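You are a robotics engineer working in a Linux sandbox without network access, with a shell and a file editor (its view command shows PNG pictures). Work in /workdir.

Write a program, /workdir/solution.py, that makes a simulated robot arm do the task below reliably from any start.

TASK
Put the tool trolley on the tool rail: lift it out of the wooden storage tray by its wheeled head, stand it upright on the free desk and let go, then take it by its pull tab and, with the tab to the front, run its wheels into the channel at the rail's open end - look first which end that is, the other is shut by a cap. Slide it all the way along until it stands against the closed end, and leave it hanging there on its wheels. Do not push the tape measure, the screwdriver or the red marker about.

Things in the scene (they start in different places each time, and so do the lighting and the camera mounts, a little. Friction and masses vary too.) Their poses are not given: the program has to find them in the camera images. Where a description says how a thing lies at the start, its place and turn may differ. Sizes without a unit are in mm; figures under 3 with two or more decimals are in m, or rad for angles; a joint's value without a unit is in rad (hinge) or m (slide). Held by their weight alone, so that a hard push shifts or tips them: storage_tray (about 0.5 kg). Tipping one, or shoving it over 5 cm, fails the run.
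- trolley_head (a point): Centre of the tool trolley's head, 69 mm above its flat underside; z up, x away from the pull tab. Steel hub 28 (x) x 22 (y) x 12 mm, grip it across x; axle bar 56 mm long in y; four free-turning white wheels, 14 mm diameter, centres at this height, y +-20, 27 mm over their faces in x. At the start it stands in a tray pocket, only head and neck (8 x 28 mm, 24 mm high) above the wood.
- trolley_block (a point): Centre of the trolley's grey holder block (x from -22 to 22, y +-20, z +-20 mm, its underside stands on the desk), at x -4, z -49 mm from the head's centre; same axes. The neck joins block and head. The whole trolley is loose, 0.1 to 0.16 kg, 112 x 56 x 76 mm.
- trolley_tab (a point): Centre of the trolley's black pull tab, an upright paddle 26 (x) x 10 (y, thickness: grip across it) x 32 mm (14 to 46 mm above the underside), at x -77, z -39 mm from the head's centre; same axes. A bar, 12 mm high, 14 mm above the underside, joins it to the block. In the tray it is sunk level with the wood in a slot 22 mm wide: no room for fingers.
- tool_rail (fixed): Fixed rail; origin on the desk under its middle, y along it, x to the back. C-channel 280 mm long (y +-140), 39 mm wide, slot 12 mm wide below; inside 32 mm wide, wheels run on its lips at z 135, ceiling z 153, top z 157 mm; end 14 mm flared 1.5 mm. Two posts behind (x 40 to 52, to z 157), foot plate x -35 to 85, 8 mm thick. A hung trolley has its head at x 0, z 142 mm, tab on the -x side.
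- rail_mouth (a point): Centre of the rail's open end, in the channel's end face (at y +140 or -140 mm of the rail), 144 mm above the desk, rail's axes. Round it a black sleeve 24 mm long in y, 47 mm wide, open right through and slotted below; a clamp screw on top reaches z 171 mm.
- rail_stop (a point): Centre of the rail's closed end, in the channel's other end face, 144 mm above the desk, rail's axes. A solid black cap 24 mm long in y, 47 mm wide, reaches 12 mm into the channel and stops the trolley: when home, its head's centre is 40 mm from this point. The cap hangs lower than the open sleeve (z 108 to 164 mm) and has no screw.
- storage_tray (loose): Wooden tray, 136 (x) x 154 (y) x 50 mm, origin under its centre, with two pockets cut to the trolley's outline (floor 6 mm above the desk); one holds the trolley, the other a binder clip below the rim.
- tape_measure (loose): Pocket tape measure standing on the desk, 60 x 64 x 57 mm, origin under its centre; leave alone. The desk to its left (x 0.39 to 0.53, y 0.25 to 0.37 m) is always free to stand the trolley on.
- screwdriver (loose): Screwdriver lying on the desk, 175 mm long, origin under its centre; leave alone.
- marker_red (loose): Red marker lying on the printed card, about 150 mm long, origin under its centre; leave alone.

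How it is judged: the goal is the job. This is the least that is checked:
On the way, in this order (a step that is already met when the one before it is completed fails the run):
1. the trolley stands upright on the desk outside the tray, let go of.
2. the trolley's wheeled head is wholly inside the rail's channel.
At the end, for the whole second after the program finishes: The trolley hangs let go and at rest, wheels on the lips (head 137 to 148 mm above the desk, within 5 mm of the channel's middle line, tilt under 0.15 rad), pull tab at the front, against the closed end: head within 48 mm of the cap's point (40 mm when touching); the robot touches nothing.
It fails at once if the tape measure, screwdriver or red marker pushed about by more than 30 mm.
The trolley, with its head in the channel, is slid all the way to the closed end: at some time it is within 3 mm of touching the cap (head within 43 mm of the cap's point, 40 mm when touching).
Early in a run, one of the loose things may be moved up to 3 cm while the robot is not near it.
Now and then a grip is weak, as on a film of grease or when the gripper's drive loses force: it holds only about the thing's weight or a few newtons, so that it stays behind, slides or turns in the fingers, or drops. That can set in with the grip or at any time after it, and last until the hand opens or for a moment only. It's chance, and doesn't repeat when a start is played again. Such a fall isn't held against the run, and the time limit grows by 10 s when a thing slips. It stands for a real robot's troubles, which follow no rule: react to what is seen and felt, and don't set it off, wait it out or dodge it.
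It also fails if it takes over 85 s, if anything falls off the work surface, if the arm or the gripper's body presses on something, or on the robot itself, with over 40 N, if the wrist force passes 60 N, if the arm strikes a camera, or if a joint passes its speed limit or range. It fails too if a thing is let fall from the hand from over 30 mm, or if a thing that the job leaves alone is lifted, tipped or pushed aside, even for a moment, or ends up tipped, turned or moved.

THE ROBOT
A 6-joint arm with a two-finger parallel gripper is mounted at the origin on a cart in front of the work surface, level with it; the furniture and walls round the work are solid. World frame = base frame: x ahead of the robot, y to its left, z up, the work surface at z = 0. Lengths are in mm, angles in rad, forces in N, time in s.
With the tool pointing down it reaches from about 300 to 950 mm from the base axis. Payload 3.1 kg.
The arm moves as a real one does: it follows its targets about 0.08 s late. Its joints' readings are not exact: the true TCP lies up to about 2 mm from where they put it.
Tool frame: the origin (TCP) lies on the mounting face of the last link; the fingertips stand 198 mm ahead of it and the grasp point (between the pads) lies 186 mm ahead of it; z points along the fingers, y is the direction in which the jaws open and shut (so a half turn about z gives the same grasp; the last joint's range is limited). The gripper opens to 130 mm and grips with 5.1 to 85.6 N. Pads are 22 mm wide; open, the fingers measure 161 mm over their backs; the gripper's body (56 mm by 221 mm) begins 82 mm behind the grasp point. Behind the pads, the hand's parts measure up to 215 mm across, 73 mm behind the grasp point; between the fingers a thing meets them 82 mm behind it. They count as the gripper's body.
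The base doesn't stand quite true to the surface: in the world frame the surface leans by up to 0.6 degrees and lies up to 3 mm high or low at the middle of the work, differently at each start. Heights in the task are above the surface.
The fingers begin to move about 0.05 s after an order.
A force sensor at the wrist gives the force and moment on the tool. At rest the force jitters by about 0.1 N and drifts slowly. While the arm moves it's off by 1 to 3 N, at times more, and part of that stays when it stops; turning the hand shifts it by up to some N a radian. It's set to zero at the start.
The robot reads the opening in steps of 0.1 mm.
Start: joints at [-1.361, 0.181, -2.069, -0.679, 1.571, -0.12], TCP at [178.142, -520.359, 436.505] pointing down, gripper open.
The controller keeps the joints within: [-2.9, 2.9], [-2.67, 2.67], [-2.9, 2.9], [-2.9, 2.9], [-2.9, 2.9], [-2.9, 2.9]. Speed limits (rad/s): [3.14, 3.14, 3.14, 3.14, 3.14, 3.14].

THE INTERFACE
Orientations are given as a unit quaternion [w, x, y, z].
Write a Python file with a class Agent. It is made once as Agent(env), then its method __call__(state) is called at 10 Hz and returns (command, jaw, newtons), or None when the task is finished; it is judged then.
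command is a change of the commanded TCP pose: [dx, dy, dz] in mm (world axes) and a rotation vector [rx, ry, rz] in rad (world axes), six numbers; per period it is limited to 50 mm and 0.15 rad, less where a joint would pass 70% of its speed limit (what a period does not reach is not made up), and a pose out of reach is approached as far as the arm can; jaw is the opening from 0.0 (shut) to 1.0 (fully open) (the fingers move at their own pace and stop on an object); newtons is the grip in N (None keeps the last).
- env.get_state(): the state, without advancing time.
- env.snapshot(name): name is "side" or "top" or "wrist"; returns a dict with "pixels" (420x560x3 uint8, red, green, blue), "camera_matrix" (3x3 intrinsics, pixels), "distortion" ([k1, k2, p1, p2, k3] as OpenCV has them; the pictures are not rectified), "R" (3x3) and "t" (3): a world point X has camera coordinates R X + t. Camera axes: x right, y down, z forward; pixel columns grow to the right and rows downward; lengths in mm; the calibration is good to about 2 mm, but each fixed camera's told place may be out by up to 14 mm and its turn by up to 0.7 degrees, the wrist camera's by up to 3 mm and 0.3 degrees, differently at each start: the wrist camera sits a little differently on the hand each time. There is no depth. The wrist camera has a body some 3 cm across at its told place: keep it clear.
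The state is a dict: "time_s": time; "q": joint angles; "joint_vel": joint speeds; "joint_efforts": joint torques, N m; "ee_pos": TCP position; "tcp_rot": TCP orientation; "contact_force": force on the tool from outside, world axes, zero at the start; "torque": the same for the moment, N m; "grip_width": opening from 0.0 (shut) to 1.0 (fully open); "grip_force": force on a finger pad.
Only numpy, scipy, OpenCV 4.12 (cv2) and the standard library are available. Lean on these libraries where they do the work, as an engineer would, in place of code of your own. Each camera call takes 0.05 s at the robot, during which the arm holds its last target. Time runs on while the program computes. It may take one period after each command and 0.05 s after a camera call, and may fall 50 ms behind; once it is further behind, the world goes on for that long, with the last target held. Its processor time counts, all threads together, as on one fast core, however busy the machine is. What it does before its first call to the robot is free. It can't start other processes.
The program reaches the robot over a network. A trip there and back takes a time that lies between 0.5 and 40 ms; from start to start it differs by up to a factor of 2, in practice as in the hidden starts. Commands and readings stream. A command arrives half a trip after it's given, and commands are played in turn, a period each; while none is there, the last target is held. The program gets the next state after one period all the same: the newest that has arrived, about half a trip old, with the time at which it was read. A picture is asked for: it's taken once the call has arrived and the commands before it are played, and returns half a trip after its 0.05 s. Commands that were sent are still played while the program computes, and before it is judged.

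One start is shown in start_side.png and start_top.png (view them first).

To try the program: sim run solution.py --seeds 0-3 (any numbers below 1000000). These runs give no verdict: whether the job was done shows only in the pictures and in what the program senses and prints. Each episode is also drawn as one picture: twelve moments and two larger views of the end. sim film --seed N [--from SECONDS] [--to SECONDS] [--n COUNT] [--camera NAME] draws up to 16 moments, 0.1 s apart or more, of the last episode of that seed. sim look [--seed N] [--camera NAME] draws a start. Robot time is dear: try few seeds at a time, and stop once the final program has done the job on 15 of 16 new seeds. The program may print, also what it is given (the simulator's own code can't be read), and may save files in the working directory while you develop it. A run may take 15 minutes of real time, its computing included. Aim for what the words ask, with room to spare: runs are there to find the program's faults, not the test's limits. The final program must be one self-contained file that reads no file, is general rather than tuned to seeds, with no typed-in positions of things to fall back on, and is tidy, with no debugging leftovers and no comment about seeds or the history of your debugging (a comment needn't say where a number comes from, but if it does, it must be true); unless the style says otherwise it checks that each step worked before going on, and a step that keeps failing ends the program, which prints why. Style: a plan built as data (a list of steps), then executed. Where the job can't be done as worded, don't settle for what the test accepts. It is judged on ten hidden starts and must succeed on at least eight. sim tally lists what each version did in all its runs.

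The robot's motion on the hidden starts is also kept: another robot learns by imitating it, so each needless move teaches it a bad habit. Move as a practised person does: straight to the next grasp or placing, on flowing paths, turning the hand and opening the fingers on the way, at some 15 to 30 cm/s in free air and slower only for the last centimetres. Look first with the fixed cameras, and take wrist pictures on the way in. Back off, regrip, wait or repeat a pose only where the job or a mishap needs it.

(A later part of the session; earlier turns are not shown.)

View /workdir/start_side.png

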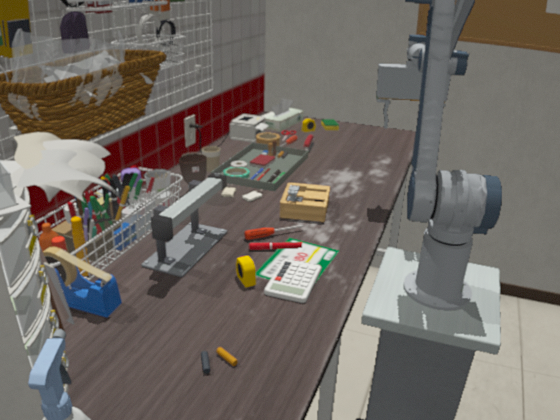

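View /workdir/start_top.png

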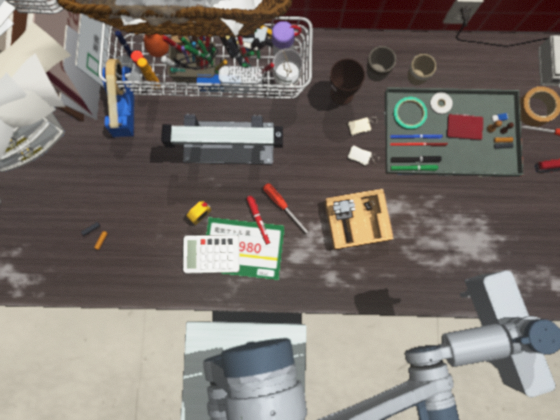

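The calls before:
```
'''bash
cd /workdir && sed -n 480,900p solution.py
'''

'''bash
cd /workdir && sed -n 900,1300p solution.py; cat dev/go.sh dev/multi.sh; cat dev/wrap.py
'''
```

```text
        link = np.cross(np.cross((0, 0, 1), ahead), hand.R[:, 2])
        link /= np.linalg.norm(link)
        out, up = (wrist - wrist_link * link) @ ahead, wrist[2] - wrist_link * link[2] - shoulder_height
        bend = np.arccos((out ** 2 + up ** 2 - upper_arm ** 2 - forearm ** 2) / (2 * upper_arm * forearm))
    shoulder = np.arctan2(out, up) - np.arctan2(forearm * np.sin(bend), upper_arm + forearm * np.cos(bend))
    pitch = np.arctan2(link @ ahead, link[2]) % (2 * np.pi)
    return np.array([-bend, pitch - shoulder - bend, np.arctan2(link @ hand.R[:, 1], link @ hand.R[:, 0])])


def in_reach(hand):
    return (np.abs(limiting_joints(hand)) < (2.85, 2.8, 2.75)).all()


def duration(start, goal, speed):
    """The time a move takes at the pace that is right for its first period."""
    turn = rotvec(goal.R @ start.R.T)
    time = max(start.distance(goal) / speed, abs(turn[2]) / TURN_RATE, np.hypot(*turn[:2]) / LEAN_RATE)
    share = PERIOD / max(time, PERIOD)
    swing = np.abs(limiting_joints(start.towards(goal, share)) - limiting_joints(start)).max()
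    return np.fmax(time, swing / share / JOINT_RATE)


def last_joint_turn(start, goal):
    return limiting_joints(goal)[2] - limiting_joints(start)[2]


# ---------------------------------------------------------------- grips and resting poses

@dataclass(eq=False)
class Grip:
    part: str
    pose: Pose      # of the hand, in the trolley's frame
    width: float
    newtons: float
    play: tuple     # how the trolley can shift and turn between flat pads, as refine's spread

    @property
    def opening(self):
        return max(50, self.width + 20)


def head_grip(lean=0.0, spin=0.0):
    pose = Pose(R=rot(x=lean) @ rot(z=spin - np.pi / 2)) @ Pose((0, 0, -3))
    return Grip("head", pose, 28, 60, (3, 6, 6, 0.15, 0.02, 0.02))


def tab_grip(lean=0.0, spin=0.0):
    return Grip("tab", Pose((-77, 0, -39), rot(y=lean) @ rot(z=spin)), 10, 80, (6, 3, 6, 0.02, 0.15, 0.02))


def tab_edge_grip(lean, spin):
    """Across the tab's top and bottom edges, for a trolley on its side."""
    R = rot(z=lean) @ rot(x=-np.pi / 2) @ rot(z=spin)
    return Grip("tab's edges", Pose((-78, 0, -39), R), 32, 80, (6, 6, 3, 0.02, 0.02, 0.15))


def block_grip(lean, spin):
    """Across the block from its underside, for a trolley that is upside down."""
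    return Grip("block", Pose((-4, 0, -53), rot(y=lean) @ rot(z=spin)), 40, 60, (6, 3, 6, 0.02, 0.15, 0.02))


def resting(R):
    """The trolley turned by R, on the desk with its middle over the origin."""
    return Pose((*-(R @ MIDDLE)[:2], -(TROLLEY_POINTS @ R.T)[:, 2].min()), R)


MIDDLE = (-38, 0, -45)
TAB = tab_grip()
LEANS = {head_grip: range(-11, 12), tab_grip: range(-17, 1), tab_edge_grip: range(-3, 23), block_grip: range(-17, -13)}
GRIPS = [grip(lean / 6, spin) for grip, leans in LEANS.items() for lean in leans for spin in (0, np.pi)]
UPRIGHT = resting(np.eye(3))
SET_DOWNS = {  # how the trolley can be set down, each with the grip that takes it on from there
    UPRIGHT: TAB,
    resting(rot(y=1.67)): tab_grip(-2 / 3),
    resting(rot(x=1.45)): head_grip(-2 / 3),
    resting(rot(x=-1.45)): head_grip(2 / 3),
}
RESTS = [*SET_DOWNS, resting(rot(y=np.pi + 0.38)), resting(rot(y=np.pi))]  # the last two upside down

FREE_DESK = np.array([460, 310])  # middle of the patch that is always free
MAX_LEAN = 1.05                   # of the hand
CLEARANCE = 25                    # kept from the rail
CARRY_CLEAR = 80                  # from the desk to a carried trolley
ABOVE_RAIL = 200                  # height of the grasp point at which the hand clears the rail
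RUNNING = 143.7                   # height of the head in the channel
LINED_UP, ENTERED, HOME = 184.5, 158, -100  # the head's way from the rail's middle towards the mouth
SEEN = 0.46                       # least support of a fit that is believed
ON_DESK = (20, 20, 5, 0.02, 0.02, 0.2)      # spreads for refine
FALLEN = (15, 15, 15, 0.25, 0.25, 0.25)
ON_RAIL = (2, 10, 1.5, 0.01, 0.03, 0.04)
RAIL_SPREAD = (20, 20, 5, 0.005, 0.005, 0.03)


# ---------------------------------------------------------------- the job

class Job:
    """What is known of the scene, and the steps. A step is a generator that yields once a period."""

    def __init__(self, env, arm):
        self.env, self.arm = env, arm
        self.mount = None           # the wrist camera's pose on the hand
        self.top = None             # the first top picture
        self.overview = None        # a wrist picture of a mishap, and its obstacle masks by height
        self.rail = self.side = self.pocket = None
        self.trolley = None         # where it was last seen or felt
        self.velocity = np.zeros(3)  # when it was last felt
        self.held = None            # its pose in the hand, while it is held
        self.grip = self.place = None
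        self.picked_at = self.picked_from = None  # the hand's and the trolley's pose at the last grip
        self.desk_height = 0.0      # of the free patch
        self.free_force = np.zeros(3)
        self.has_stood = self.mouth_seen = False
        self.weak_periods, self.weak_limit = 0, np.inf
        self.look_height = 55
        self.tried = []             # grips reached for since the last one that closed

    # -- feeling and looking

    def holding(self):
        return self.held is not None and self.arm.width > self.grip.width - 4

    def firm(self):
        return self.arm.pad_force > 0.6 * self.grip.newtons

    def until(self, done, most_force=22.0):
        """Let the arm move until done(), minding the wrist force and the grip."""
        overdue = 0.0
        while not done():
            overdue = 0.0 if self.arm.route else overdue + PERIOD
            if overdue > 1.5:
                raise Mishap("the hand did not get where it was sent")
            yield
            if np.linalg.norm(self.arm.force) > most_force:
                raise Mishap("the way is blocked")
            if self.held:
                if not self.holding():
                    raise Mishap("the trolley has left the fingers")
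                if self.arm.pad_force > 0.5:
                    before, self.trolley = self.trolley, self.arm.hand @ self.held
                    self.velocity = np.clip((self.trolley.p - before.p) / PERIOD, -FAST, FAST)
                self.weak_periods = 0 if self.firm() else self.weak_periods + 1
                if self.weak_periods >= self.weak_limit:
                    raise Mishap("the grip has gone weak")

    def near(self, distance, most_force=22.0):
        yield from self.until(lambda: self.arm.within(distance), most_force)

    def look(self):
        """A wrist picture. The arm is sent on before the picture is worked on."""
        view = View(self.env.snapshot("wrist"))
        view.hand = view.pose @ self.mount.inv()
        view.blockers = [(hand_model(self.arm.width), view.hand)]
        yield
        return view

    def rail_blocker(self):
        return [(rail_model(self.side), self.rail)]

    def see_trolley(self, view, radius, turns=(0,)):
        """Find the loose trolley near where it was last seen."""
        model, spread = TROLLEY, ON_DESK
        if self.in_pocket(self.trolley):
            model = TROLLEY + POCKET
        elif self.in_channel(self.trolley):
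            spread = ON_RAIL
        elif self.trolley.tilt > 0.06:
            spread = FALLEN
        guesses = [Pose(self.trolley.p, rot(z=turn) @ self.trolley.R) for turn in turns]
        starts = search(view, model, guesses, radius, blockers=self.rail_blocker())
        pose, support = best_fit(view, model, starts[:2], spread, blockers=self.rail_blocker())
        if spread is FALLEN and support < 0.78:
            pose, support = self.fit_propped(view, pose)
        if support > SEEN:
            self.trolley = pose
            self.pocket = self.pocket if model is TROLLEY else pose
        return support > SEEN

    def fit_propped(self, view, pose):
        """Fit a fallen trolley afresh from a ring of tilts, as it may lie on top of something."""
        middle = pose(MIDDLE)
        sight = (view.pose.p - middle) / np.linalg.norm(view.pose.p - middle)
        guesses = [Pose(middle + nearer * sight, rot(x, y) @ pose.R) @ Pose(MIDDLE).inv()
                   for x, y, nearer in lattice((-0.2, 0, 0.2), (-0.2, 0, 0.2), (0, 15))]
        starts = search(view, TROLLEY, guesses, 8, 2.0, self.rail_blocker())
        return best_fit(view, TROLLEY, [pose, *starts[:5]], FALLEN, blockers=self.rail_blocker(),
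                        pivot=MIDDLE, reaches=(8, 6, 4, 3, 2))

    def see_held(self, view):
        """Measure how the trolley sits between the pads, where it may have slid or swung."""
        options = dict(blockers=[*self.rail_blocker(), (POCKET, self.pocket)])
        for swings, radius in ((np.arange(-3, 4) * 0.05, 6), (np.arange(-28, 29) * 0.07, 18)):
            guesses = [view.hand @ Pose(R=rot(y=swing)) @ self.held for swing in swings]
            starts = search(view, TROLLEY, guesses, radius, 2.0, axes=view.hand.R.T[::2], **options)
            pose, support = best_fit(view, TROLLEY, starts[:radius // 3], self.grip.play,
                                     pivot=self.held.inv().p, **options)
            if support > SEEN + 0.08:
                break
        if support < SEEN:
            raise Mishap("the trolley cannot be made out in the fingers")
        self.held = view.hand.inv() @ pose

    def see_mouth(self, view, start):
        self.rail, support = refine(view, rail_model(self.side), start, RAIL_SPREAD,
                                    [(TROLLEY, view.hand @ self.held)], pivot=(0, 140 * self.side, 144))
        if support < SEEN - 0.1:
            raise Mishap("the rail's mouth cannot be made out")

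    def see_rail(self, view):
        """Correct the top camera's idea of the rail by as much of it as is in view."""
        if not self.mouth_seen:
            starts = [self.rail @ Pose((x, 0, 0)) for x in (-12, -6, 0, 6, 12)]
            rail, support = best_fit(view, rail_model(self.side), starts, (10, 8, 2, 0.005, 0.005, 0.02), reaches=(12, 6, 3))
            self.rail = rail if support > SEEN + 0.1 else self.rail

    # -- places and ways

    def hand_for(self, trolley):
        return trolley @ self.held.inv()

    def on_rail(self, along, up=0.0):
        """The hand's pose that has the trolley in line with the channel."""
        return self.hand_for(self.rail @ Pose((0, along * self.side, RUNNING + up)))

    def from_rail(self, trolley):
        """The head's place as (behind the channel, along it towards the mouth, above it)."""
        return (self.rail.inv()(trolley.p) - (0, 0, RUNNING)) * (1, self.side, 1)

    def in_channel(self, trolley):
        behind, along, above = self.from_rail(trolley)
        return max(abs(behind), abs(above)) < 7 and HOME - 15 < along < ENTERED + 5 and trolley.tilt < 0.3

    def in_pocket(self, trolley):
        return trolley.distance(self.pocket) < 10 and trolley.tilt < 0.12

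    def fit_to_hang(self):
        """Whether the tab is still held so that a slight lean of the hand levels the trolley."""
        hand = self.held.inv()
        return hand.angle(TAB.pose) < 0.5 and hand.distance(TAB.pose) < 15

    def rail_gap(self, points):
        local = self.rail.inv()(points)[:, None]
        low, high = np.stack([part.bounds for part in RAIL_SOLIDS], 1)
        gaps = np.linalg.norm(np.maximum(np.maximum(low - local, local - high), 0), axis=2)
        return (gaps + (0, 0, 18)).min()  # the flat foot may be passed closely

    def crowding(self, hand):
        """By how much a pose of the hand falls short of its clearance from the rail and the desk."""
        points = hand(HAND_POINTS)
        return max(CLEARANCE - self.rail_gap(points), 5 - points[:, 2].min(), 0)

    def way(self, start, goal):
        """The shortest of a few ways for the hand that keeps it and the trolley clear of the rail."""
        points = np.vstack([HAND_POINTS, self.held(TROLLEY_POINTS)])
        a, b = (self.rail.inv()((hand @ self.held).p) for hand in (start, goal))
        sides = (1, -1) if a[1] > b[1] else (-1, 1)
        detours = [[]]
        for front, end in ((-85, 215), (-160, 280)):
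            corners = [(front, s * end, max(a[2], b[2])) for s in sides]
            detours += [corners[:1], corners[1:], corners]
        detours.append([(*p[:2], 300) for p in (a, b)])
        options = []
        for detour in detours:
            heads = self.rail([a, *detour, b])
            length = np.cumsum(np.linalg.norm(np.diff(heads, axis=0), axis=1)) + 1e-6
            way = [self.hand_for(Pose(head, start.towards(goal, share).R @ self.held.R))
                   for head, share in zip(heads[1:], length / length[-1])]
            options.append((length[-1] + (250 if detour is detours[-1] else 0), way))
        costs = []
        for length, way in sorted(options, key=lambda option: option[0]):
            hands = [p.towards(q, share) for p, q in zip([start, *way], way)
                     for share in np.linspace(0, 1, 2 + int(p.distance(q) / 30 + p.angle(q) / 0.3))]
            gaps = [self.rail_gap(hand(points)) for hand in hands]
            lack = min(CLEARANCE, gaps[0] - 2, gaps[-1] - 2) - min(gaps)
            if lack <= 0:
                return way
            costs.append((length + 100 * lack, way))
        return min(costs, key=lambda cost: cost[0])[1]

    def back_out(self):
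        """If the head is in or against the sleeve, draw it out."""
        behind, along, above = self.from_rail(self.arm.end @ self.held)
        if abs(behind) < 40 and abs(above) < 60 and 130 < along < LINED_UP:
            self.arm.then((self.arm.end.moved(*self.rail.R[:, 1] * self.side * (LINED_UP + 3 - along)), SLOW))

    def rise_to(self, height):
        end = self.arm.end
        if end.p[2] < height - 5:
            self.arm.then((end.moved(z=height - end.p[2]), BRISK))

    def travel(self, goal):
        """Add to the route: clear of the desk's things, past the rail, to the hand's goal."""
        self.back_out()
        end = self.arm.end
        self.rise_to(end.p[2] + CARRY_CLEAR - (end @ self.held)(TROLLEY_POINTS)[:, 2].min())
        self.arm.then(*((hand, LOADED) for hand in self.way(self.arm.end, goal)))

    def free_place(self):
        """Where on the free desk to put the trolley: upright and square to the rail, unless the
        hand needs more room or cannot lean that far."""
        rests = sorted(SET_DOWNS, key=lambda rest: (rest is not UPRIGHT) * self.hand_for(rest).tilt)
        lean = MAX_LEAN + 0.05 if self.firm() else MAX_LEAN - 0.3
        options = []
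        for rank, rest in enumerate(rest for rest in rests if self.hand_for(rest).tilt < lean or rest is rests[1]):
            for turn, shift in itertools.product((0, 0.5, -0.5, 1, -1, 1.6, -1.6, 2.3, -2.3, np.pi),
                                                 lattice((0, -35, -65), (-5, 20))):
                place = level(*FREE_DESK + shift, self.desk_height, self.rail.yaw + turn) @ rest
                hand, next_hand = self.hand_for(place), place @ SET_DOWNS[rest].pose
                if in_reach(hand) and in_reach(next_hand) and abs(last_joint_turn(self.arm.end, hand)) < MAX_TURN:
                    lack = max(self.crowding(hand), self.crowding(next_hand))
                    if lack == 0:
                        return place
                    options.append((lack + 10 * rank, place))
            if any(lack < 12 for lack, _ in options):
                break
        if not options:
            raise Mishap("no place on the free desk is in reach")
        return min(options, key=lambda option: option[0])[1]

    # -- choosing a grip

    def failures(self, grip):
        return sum(other.part == grip.part and other.pose.angle(grip.pose) < 0.25 for other in self.tried)

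    def by_head(self):
        """On the hub, leaning away from the rail as far as the gripper's body needs."""
        grips = [head_grip(lean) for lean in np.arange(7) * 0.16]
        return min(grips, key=lambda g: self.crowding(self.trolley @ g.pose) + 10 * g.pose.tilt + 8 * self.failures(g))

    def by_tab(self):
        return TAB

    def clutter(self, hand):
        """How many of the hand's points would meet the tall yellow or the low red things."""
        view, masks = self.overview
        points, hits = hand(HAND_POINTS), 0
        for height, mask in masks.items():
            pixels, _ = view.project(np.c_[points[:, :2], np.full(len(points), 0.7 * height)])
            met = cv2.remap(mask, np.float32(pixels[:, None]), None, cv2.INTER_NEAREST)[:, 0] > 0
            hits += np.sum(met & (points[:, 2] < height))
        return hits

    def for_righting(self):
        """The grip on a fallen trolley that leaves room and stands it up with the least lean.
        Failing that, one to bring it to the free desk."""
        if self.picked_at and self.arm.end.distance(self.picked_at) < 8 and self.trolley.distance(self.picked_from) < 8:
            return self.grip
        options = []
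        for grip in GRIPS:
            hand = self.trolley @ grip.pose
            passed = [(hand @ Pose((0, 0, back))).moved(z=up) for back in (0, 40, 80) for up in (0, 40, 80, 120)]
            if hand.tilt > MAX_LEAN or not all(map(in_reach, passed)):
                continue
            crowding = max(map(self.crowding, passed))
            ends = [end for end in (rest @ grip.pose for rest in SET_DOWNS) if end.tilt < MAX_LEAN]
            if ends and crowding < CLEARANCE - 10 and hand(HAND_POINTS)[:, 2].min() > 3:
                stands = (UPRIGHT @ grip.pose).tilt < MAX_LEAN
                end = ends[0] if stands else min(ends, key=lambda pose: pose.tilt)
                lowest = min(pose(HAND_POINTS[HAND_POINTS[:, 2] > 70])[:, 2].min() for pose in (hand, end))
                cost = 4 * (not stands) + hand.tilt ** 2 + 1.5 * end.tilt ** 2 + 0.1 * abs(last_joint_turn(self.arm.end, hand))
                cost += 0.03 * max(75 - lowest, 0) + 0.1 * crowding + 0.7 * self.clutter(hand)
                options.append((cost + 0.2 * (grip.part != "head") + 0.8 * self.failures(grip), grip))
        if not options:
            raise Mishap("no grip reaches the fallen trolley")
        return min(options, key=lambda option: option[0])[1]

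    # -- steps

    def survey(self):
        wrist = View(self.env.snapshot("wrist"))
        self.arm.sense(self.env.get_state())
        self.mount = self.arm.hand.inv() @ wrist.pose
        self.top = View(self.env.snapshot("top"))
        self.trolley = self.pocket = find_trolley_in_tray(self.top, find_tray(self.top))
        self.rail, self.side = find_rail(self.top)
        self.arm.follow(((self.trolley @ head_grip().pose).moved(z=120), FAST))
        yield

    def sight_tray(self):
        yield from self.near(62)
        view = yield from self.look()
        error = top_camera_error(self.top, view)
        self.rail, self.trolley = self.rail.moved(*-error), self.trolley.moved(*-error)
        self.pocket = self.trolley
        if not self.see_trolley(view, 45, np.arange(-2, 3) * 0.09):
            raise Mishap("the trolley is not in its pocket")
        self.arm.follow()

    def reach(self, choose):
        """Come in along the fingers, and aim again by a picture taken on the way."""
        arm = self.arm
        self.grip = choose(self)
        self.tried.append(self.grip)
        hand = self.trolley @ self.grip.pose
        *aside, height = hand.inv()(arm.end.p)
        arm.opening = self.grip.opening
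        if np.hypot(*aside) > 12 or hand.angle(arm.end) > 0.15 or height > 80:
            over, height = hand @ Pose((0, 0, 80)), 80
            turn = last_joint_turn(arm.end, over)
            if choose is Job.for_righting or abs(turn) > MAX_TURN:  # make awkward turns above the rail's height
                self.rise_to(ABOVE_RAIL)
                high = over.moved(z=max(ABOVE_RAIL - over.p[2], 0))
                halfway = Pose((arm.end.p + high.p) / 2, high.R @ rot(z=turn / 2))
                arm.then(*[(halfway, FAST)] * bool(abs(turn) > MAX_TURN), (high, FAST))
            arm.then((over, FAST))

        def last_stretch(goal, distance):
            return [(goal @ Pose((0, 0, 25)), BRISK)] * bool(distance > 45) + [(goal, SLOW)]

        arm.then(*last_stretch(hand, height))
        yield from self.until(lambda: len(arm.route) <= 2 and arm.remaining() < 100)
        if not self.see_trolley((yield from self.look()), 15):
            raise Mishap("the trolley is not where it was")
        if self.trolley.tilt < 0.06:
            self.trolley = level(*self.trolley.p, self.trolley.yaw)
            if np.abs(self.trolley.p[:2] - FREE_DESK).max() < 70:
                self.desk_height = self.trolley.p[2] - UPRIGHT.p[2]
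        hand = self.trolley @ self.grip.pose
        arm.follow(*last_stretch(hand, hand.distance(arm.trail[-1]) + 15))
        free = arm.force
        yield from self.until(lambda: arm.within(3) or np.linalg.norm(arm.force - free) > 9)
        if not arm.within(8):
```

```text
        if not arm.within(8):
            raise Mishap("the fingers have met something")
        if not arm.within(3):
            arm.halt(arm.hand @ Pose((0, 0, 1)))

    def close(self):
        arm = self.arm
        arm.opening, arm.squeeze = 0, self.grip.newtons
        for _ in range(10):
            before = arm.width
            yield
            if arm.pad_force > 1 and (self.firm() or abs(arm.width - before) < 0.5):
                break
        if abs(arm.width - self.grip.width) > 3.5:
            raise Mishap(f"the fingers closed to {arm.width:.0f} mm on the {self.grip.part}")
        self.held, self.picked_from = self.grip.pose.inv(), self.trolley
        self.picked_at, self.tried = arm.end, []

    def lift(self):
        """Straight up; a picture shows whether a trolley held by the tab has come along level."""
        arm = self.arm
        if self.grip.part == "head":
            arm.then((arm.end.moved(z=55), 110))
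            yield from self.near(45)
        else:
            arm.then((arm.end.moved(z=25), SLOW), (arm.end.moved(z=CARRY_CLEAR), BRISK))
            yield from self.near(CARRY_CLEAR - 8)
            self.see_held((yield from self.look()))

    def carry_to_desk(self):
        self.place = self.free_place()
        over = self.hand_for(self.place).moved(z=CARRY_CLEAR)
        turning = self.grip.part != "head"
        if turning:  # leave room for the trolley to swing down
            over = over.moved(z=max(165 - over.p[2], 0))
        self.travel(over)
        self.arm.then((self.hand_for(self.place).moved(z=CARRY_CLEAR if turning else 30), BRISK))
        yield from self.near(45)

    def set_down(self):
        """Down until the desk is felt. In a weak grip the trolley swings level as it lands."""
        arm = self.arm
        self.see_held((yield from self.look()))
        hand, firm = self.hand_for(self.place), self.firm()
        if hand.angle(arm.end) > (0.3 if firm else 0.6):
            raise Mishap("the trolley has swung in the fingers")
        if not firm:
            hand = Pose(hand.p, arm.end.R)
        depth = 3 if self.has_stood and not firm else 16
        arm.follow(*[(hand.moved(z=30), BRISK)] * bool(arm.trail[-1].p[2] > hand.p[2] + 35),
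                   (hand.moved(z=10), SLOW), (hand.moved(z=-depth), FEEL))
        free = arm.force[2]
        yield from self.until(lambda: arm.force[2] > free + 4.5 or arm.within(2), most_force=45)
        if arm.force[2] <= free + 4.5 and firm and self.firm():
            raise Mishap("the desk was not felt")
        arm.relax()

    def open_fingers(self):
        self.held, self.arm.opening = None, self.grip.opening
        yield from self.until(lambda: self.arm.width > self.grip.width + 8, most_force=45)

    def withdraw(self, height):
        end = self.arm.end
        self.arm.then((end @ Pose((0, 0, height / end.R[2, 2])), BRISK))

    def leave_standing(self):
        yield from self.open_fingers()
        self.withdraw(40)
        self.trolley = self.place
        self.has_stood |= self.place.tilt < 0.1
        if not self.ready_for_tab():
            yield from self.near(10)
            return "out of the hand"

    def ready_for_tab(self):
        hand = self.trolley @ TAB.pose
        upright = self.trolley.tilt < 0.1 and self.trolley.p[2] < 82
        return self.has_stood and upright and in_reach(hand) and self.crowding(hand) < CLEARANCE / 2

    def carry_to_mouth(self):
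        if not self.fit_to_hang():
            raise Mishap("the trolley has swung in the fingers")
        self.travel(self.on_rail(206, self.look_height))
        self.arm.then((self.on_rail(202, self.look_height - 20), SLOW))
        yield from self.near(42)

    def sight_mouth(self):
        """Find the mouth from above, and make sure by its screw that this is the open end."""
        view = yield from self.look()
        radius = self.look_height // 2
        self.look_height += 50  # a further try looks from higher up
        guesses = [self.rail @ level(0, 0, 0, turn) for turn in (-0.025, 0, 0.025)]
        self.see_mouth(view, search(view, rail_model(self.side), guesses, radius, 2.0)[0])
        if screw_contrast(view, self.rail, self.side) < 1.25:
            self.side, self.look_height = -self.side, 55
            raise Mishap("this end of the rail is shut")
        self.see_held(view)
        self.mouth_seen, self.look_height = True, 55

    def line_up(self):
        """Down to the channel's height just outside the sleeve. Should the block meet something
        on the desk a little sooner, the sleeve has the headroom to go in from there."""
        arm = self.arm
        if not self.fit_to_hang():
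            raise Mishap("the trolley has swung in the fingers")
        self.back_out()
        if self.from_rail(arm.end @ self.held)[2] > 25:
            arm.then((self.on_rail(LINED_UP + 3, 20), BRISK))
        arm.then((self.on_rail(LINED_UP, 4), SLOW), (self.on_rail(LINED_UP), EASE))
        yield from self.until(lambda: arm.within(2.5) or (not arm.route and arm.force[2] > 4), most_force=15)
        if arm.force[2] > 4:
            arm.relax()
        else:
            self.free_force = arm.force
        view = yield from self.look()
        self.see_held(view)
        self.see_mouth(view, level(*self.rail.p, self.rail.yaw))
        behind, along, above = self.from_rail(view.hand @ self.held)
        if max(abs(behind), abs(along - LINED_UP)) > 4.5 or not -4.5 < above < 7:
            raise Mishap("the head is not in line with the channel")

    def resistance(self):
        """The force against the trolley's way in. The hand gives way to forces across the channel."""
        force = (self.arm.force - self.free_force) @ self.rail.R
        across = (force - np.clip(force, -2.5, 2.5)) * (1, 0, 1)
        shift = self.rail.R @ np.clip(0.1 * across, -0.6, 0.6)
        self.rail = self.rail.moved(*shift)
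        self.arm.nudge(shift)
        return force[1] * self.side

    def along(self):
        return self.from_rail(self.arm.hand @ self.held)[1]

    def enter(self):
        """Run the first wheels in, and see that the head is in the channel."""
        above = max(self.from_rail(self.arm.end @ self.held)[2], 0)
        self.arm.follow((self.on_rail(LINED_UP - 2, above), FEEL), (self.on_rail(171), EASE),
                        (self.on_rail(145), EASE), (self.on_rail(110), SLOW))
        yield from self.until(lambda: self.resistance() > 7 or self.along() < ENTERED)
        if self.along() >= ENTERED:
            raise Mishap("the head has caught on the mouth")
        view = yield from self.look()
        self.see_held(view)
        self.see_mouth(view, self.rail)
        if not self.in_channel(view.hand @ self.held):
            raise Mishap("the head has missed the channel")

    def slide_home(self):
        """Along the channel until the cap is felt."""
        arm = self.arm
        if not arm.route:
            self.free_force = arm.force
        ahead = self.from_rail(arm.trail[-1] @ self.held)[1]
        arm.follow(*((self.on_rail(along), speed) for along, speed in
                     ((110, SLOW), (HOME + 8, BRISK), (HOME - 8, FEEL)) if along < ahead))
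        yield from self.until(lambda: self.resistance() > (3.5 if self.along() < HOME + 4 else 14)
                              or arm.within(1.5), most_force=30)
        if self.along() > HOME + 4:
            raise Mishap("the trolley has jammed in the channel")
        arm.relax()

    def leave_hanging(self):
        """Ease the grip before opening, so that the trolley does not spring off the cap."""
        yield
        self.arm.opening = self.grip.width + 2.5
        yield
        yield
        yield from self.open_fingers()
        self.withdraw(55)

    def check_hung(self):
        yield from self.near(5)
        home = self.trolley
        if not self.see_trolley((yield from self.look()), 15):
            raise Mishap("the hung trolley cannot be made out")
        if self.from_rail(self.trolley)[1] > max(self.from_rail(home)[1], HOME) + 4:
            raise Mishap("the trolley stands off the cap")

    # -- steps after a mishap; those that return a name go on with that plan

    def take_stock(self):
        arm = self.arm
        if self.rail is None:
            return "start"
        if np.linalg.norm(arm.force) > 6:
            arm.relax()
        else:
            arm.halt(arm.target)
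        for count in range(10):
            yield
            if count and arm.still:
                break
        if np.linalg.norm(arm.force) < 4 and (arm.hand.distance(arm.target) > 2.5 or arm.hand.angle(arm.target) > 0.02):
            arm.target = arm.hand  # the controller has cut some command short
            arm.halt(arm.hand)
        barely_lifted = self.held and arm.hand.distance(self.picked_at) < 45 and not self.in_channel(self.picked_from)
        if self.holding() and barely_lifted and not self.firm():
            return "barely lifted"
        if self.holding():
            self.see_held((yield from self.look()))
        if not self.holding():
            self.trolley, self.held = self.picked_from if barely_lifted else self.trolley, None
            return "out of the hand"
        if self.in_channel(arm.hand @ self.held):
            return "held in the channel"
        if self.firm() and self.has_stood and self.fit_to_hang():
            at_mouth = self.mouth_seen and arm.hand.distance(self.on_rail(LINED_UP)) < 80
            return "held at the mouth" if at_mouth else "held by the tab"
        return "held, to be put down"

    def put_back(self):
        arm = self.arm
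        free = arm.force[2]
        arm.follow((self.picked_at, EASE))
        yield from self.until(lambda: arm.force[2] > free + 5 or arm.within(2))
        arm.relax()
        self.trolley = self.picked_from
        yield from self.open_fingers()

    def find_trolley(self):
        """Look where it was last; failing that, look from above for it lying any way up."""
        arm = self.arm
        arm.opening = max(arm.opening, TAB.opening)
        yield from self.until(lambda: arm.width > TAB.opening - 5)
        on_rail, seen = self.in_channel(self.trolley), False
        if on_rail or self.trolley(TROLLEY_POINTS)[:, 2].min() < 15:
            view = yield from self.look()
            seen = self.see_trolley(view, 45, (-0.15, 0, 0.15))
        if not seen and on_rail and self.from_rail(self.trolley)[1] < 125:
            raise Mishap("the trolley cannot be made out on the rail")
        if not seen:
            view = yield from self.search_desk()
        self.overview = view, {height: obstacles(mask(view.image)) for height, mask in ((60, yellow_mask), (28, red_mask))}
        if self.in_channel(self.trolley):
            return "hanging on the rail"
        if self.in_pocket(self.trolley):
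            return "in the tray"
        return "standing" if self.ready_for_tab() and not self.clutter(self.trolley @ TAB.pose) else "fallen"

    def search_desk(self):
        arm = self.arm
        x, y, _ = self.trolley(MIDDLE) + 0.25 * self.velocity  # it flies on for a little
        guesses = [level(x, y, 0, yaw) @ rest for rest in RESTS for yaw in np.arange(40) * np.pi / 20]
        if np.hypot(*self.pocket.p[:2] - (x, y)) < 170:  # it may be on the tray, or part way into a pocket
            guesses += [guess.moved(z=50) for guess in guesses[:160]] + [guess.moved(z=25) for guess in guesses[:40]]
        for height, radius, step in ((240, 120, 4.0), (360, 200, 5.0)):
            self.rise_to(ABOVE_RAIL)
            arm.then((level(x, y, height, arm.end.yaw) @ Pose((20, 0, 0)), FAST))
            yield from self.near(40)
            arm.opening = FULL_OPENING
            yield from self.near(2)
            view = yield from self.look()
            self.see_rail(view)
            starts = search(view, TROLLEY, guesses, radius, step, self.rail_blocker())
            pose, _ = best_fit(view, TROLLEY, starts[:15], FALLEN, blockers=self.rail_blocker(), reaches=(6, 5, 3, 2))
            pose, support = self.fit_propped(view, pose)
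            if support > SEEN + 0.1:
                self.trolley, self.velocity = pose, np.zeros(3)
                return view
        raise Mishap("the trolley cannot be found")


# ---------------------------------------------------------------- the plans

@dataclass(frozen=True)
class Step:
    name: str
    action: Callable
    arguments: tuple = ()
    weak_limit: float = np.inf  # the step fails once the grip has felt weak for this many periods


LOOK = [
    Step("survey the desk", Job.survey),
    Step("sight the tray", Job.sight_tray),
]
TAKE_HEAD = [
    Step("reach for the head", Job.reach, (Job.by_head,)),
    Step("grip the head", Job.close),
    Step("lift it out of the tray", Job.lift, weak_limit=1),
]
TAKE_FALLEN = [
    Step("reach for the fallen trolley", Job.reach, (Job.for_righting,)),
    Step("grip the fallen trolley", Job.close),
    Step("pick it up", Job.lift, weak_limit=1),
]
STAND = [
    Step("carry it to the free desk", Job.carry_to_desk),
    Step("set it down", Job.set_down),
    Step("leave it standing", Job.leave_standing),
]
GRIP_TAB = [
    Step("reach for the tab", Job.reach, (Job.by_tab,)),
    Step("grip the tab", Job.close),
]
TAKE_TAB = GRIP_TAB + [
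    Step("lift it by the tab", Job.lift, weak_limit=1),
]
BRING = [
    Step("carry it to the open end", Job.carry_to_mouth, weak_limit=2),
    Step("sight the mouth", Job.sight_mouth, weak_limit=2),
]
RUN_IN = [
    Step("line up with the channel", Job.line_up, weak_limit=2),
    Step("run the wheels in", Job.enter, weak_limit=1),
]
SLIDE = [
    Step("slide it to the cap", Job.slide_home),
    Step("leave it hanging", Job.leave_hanging),
    Step("check that it hangs at the cap", Job.check_hung),
]
FIND = [Step("find the trolley", Job.find_trolley)]
HANG = TAKE_TAB + BRING + RUN_IN + SLIDE

PLANS = {
    "start": LOOK + TAKE_HEAD + STAND + HANG,
    "mishap": [Step("take stock", Job.take_stock)],
    "barely lifted": [Step("put it back", Job.put_back)] + FIND,
    "held, to be put down": STAND + HANG,
    "held by the tab": BRING + RUN_IN + SLIDE,
    "held at the mouth": RUN_IN + SLIDE,
    "held in the channel": SLIDE,
    "out of the hand": FIND,
    "in the tray": TAKE_HEAD + STAND + HANG,
    "fallen": TAKE_FALLEN + STAND + HANG,
    "standing": HANG,
    "hanging on the rail": GRIP_TAB + SLIDE,
}
TRIES = 5


class Agent:
    def __init__(self, env):
        self.env, self.job, self.run = env, None, self.execute()

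    def execute(self):
        steps, failures = deque(PLANS["start"]), Counter()
        while steps:
            step = self.step = steps.popleft()
            self.job.weak_limit = step.weak_limit
            try:
                situation = yield from step.action(self.job, *step.arguments)
            except Mishap as why:
                failures[step] += 1
                if failures[step] == TRIES:
                    print(f"Giving up: '{step.name}' has failed {TRIES} times; {why}.")
                    return
                print(f"'{step.name}' failed: {why}.")
                situation = "mishap"
            if situation:
                steps = deque(PLANS[situation])
        print("The trolley hangs against the closed end.")

    def __call__(self, state):
        self.job = self.job or Job(self.env, Arm(state))
        self.job.arm.sense(state)
        return None if next(self.run, "over") == "over" else self.job.arm.command()
#!/bin/bash
# go.sh seeds [program]
cd /workdir; sim run ${2:-dev/wrap.py} --seeds $1 > dev/o.txt; python3 - <<'P'
import re,os
t=open('dev/o.txt').read()
for blk in re.split(r'(?m)^(?=seed \d+:)',t):
    m=re.match(r'seed (\d+):.*?(/workdir/dev/d/run_\d+.pkl)',blk,re.S)
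    if m and os.path.exists(m[2]): os.rename(m[2],'dev/d/r%s.pkl'%m[1])
print(re.sub(r'.*run_\d+.pkl\n','',t))
P
#!/bin/bash
for a in "$@"; do dev/go.sh ${a%%:*} dev/${a##*:}.py | grep -v -e 'survey the' -e '^1 run' -e '^$'; done
import os
exec(open('/workdir/solution.py').read())
exec(open('/workdir/dev/u.py').read())
Base=Agent;FITS=[];NOW=[None]
_bf=best_fit;_rf=refine;depth=[0]
def best_fit(view,model,starts,spread,**o):
    depth[0]+=1;r=_bf(view,model,starts,spread,**o);depth[0]-=1;note(view,model,r);return r
def refine(view,model,*a,**o):
    r=_rf(view,model,*a,**o)
    if not depth[0]: note(view,model,r)
    return r
def note(view,model,r):
    ag=NOW[0];kind='T' if model[0] is TROLLEY[0] else 'R'
    FITS.append((len(ag.pics)-1,kind,r[0].p,r[0].R,r[1],ag.job.side))
    j=ag.job;x=''
    if kind=='T' and j.held: x='inhand '+fmt(j.grip.pose@view.hand.inv()@r[0])
    elif kind=='T' and j.rail and j.in_channel(r[0]): x='onrail '+fmt(j.rail.inv()@r[0])
    elif kind=='R' and j.side: x='mouth %s %s'%(r[0]((0,140*j.side,144)).round(1),(rotvec(r[0].R)*57.3).round(2))
    else: x=fmt(r[0])
    print('     .',ag.step.name[:20],'%.1f'%ag.t,kind,'%.2f'%r[1],x)
class Env:
    def __init__(s,env,ag): s.env=env;s.ag=ag
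    def get_state(s): return s.env.get_state()
    def snapshot(s,n):
        v=s.env.snapshot(n);s.ag.pics.append((s.ag.step.name,n,v,s.env.get_state()));return v
class Agent(Base):
    def __init__(s,env):
        s.pics=[];s.log=[];s.f='/workdir/dev/d/run_%d.pkl'%time.time_ns();s.last=None;NOW[0]=s;FITS.clear();s.tw=-9
        Base.__init__(s,Env(env,s))
    def save(s): pickle.dump((s.log,s.pics,FITS),open(s.f,'wb'))
    def __call__(s,st):
        if not s.log: print(s.f)
        t=time.process_time();s.t=st['time_s']
        if getattr(s,'after',0):
            s.after+=1
            if s.after<16: return np.zeros(6),s.job.arm.opening/130,None
            s.job.arm.sense(st);g=s.job.look();next(g)
            try: next(g)
            except StopIteration as e: s.job.see_trolley(e.value,15)
            s.save();return None
        try: r=Base.__call__(s,st)
        except BaseException: s.save();raise
        if r is not None: r=s.meddle(st,r)
        j=s.job;a=j.arm
        s.log.append(dict(st=st,step=s.step.name,cmd=r,tp=a.target.p,tR=a.target.R,cpu=time.process_time()-t,rail=(j.rail.p,j.rail.R) if j.rail else None,held=(j.held.p,j.held.R) if j.held else None))
        if s.step.name!=s.last and s.last in('take stock','find the trolley'): print('--',s.step.name,round(s.t,1))
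        s.last=s.step.name
        if j.held and a.opening==0 and st['grip_force']<.7*a.squeeze:
            if s.t>s.tw+.35: print('   !! weak',s.step.name,round(s.t,2),round(st['grip_force'],1),round(a.width,1))
            s.tw=s.t
        if r is None or (s.step.name in('take stock',) and s.always): s.save()
        if r is None and s.linger and s.step.name.startswith('check'): s.after=1;return np.zeros(6),s.job.arm.opening/130,None
        return r
    linger=True
    always=False
    def meddle(s,st,r): return r
```

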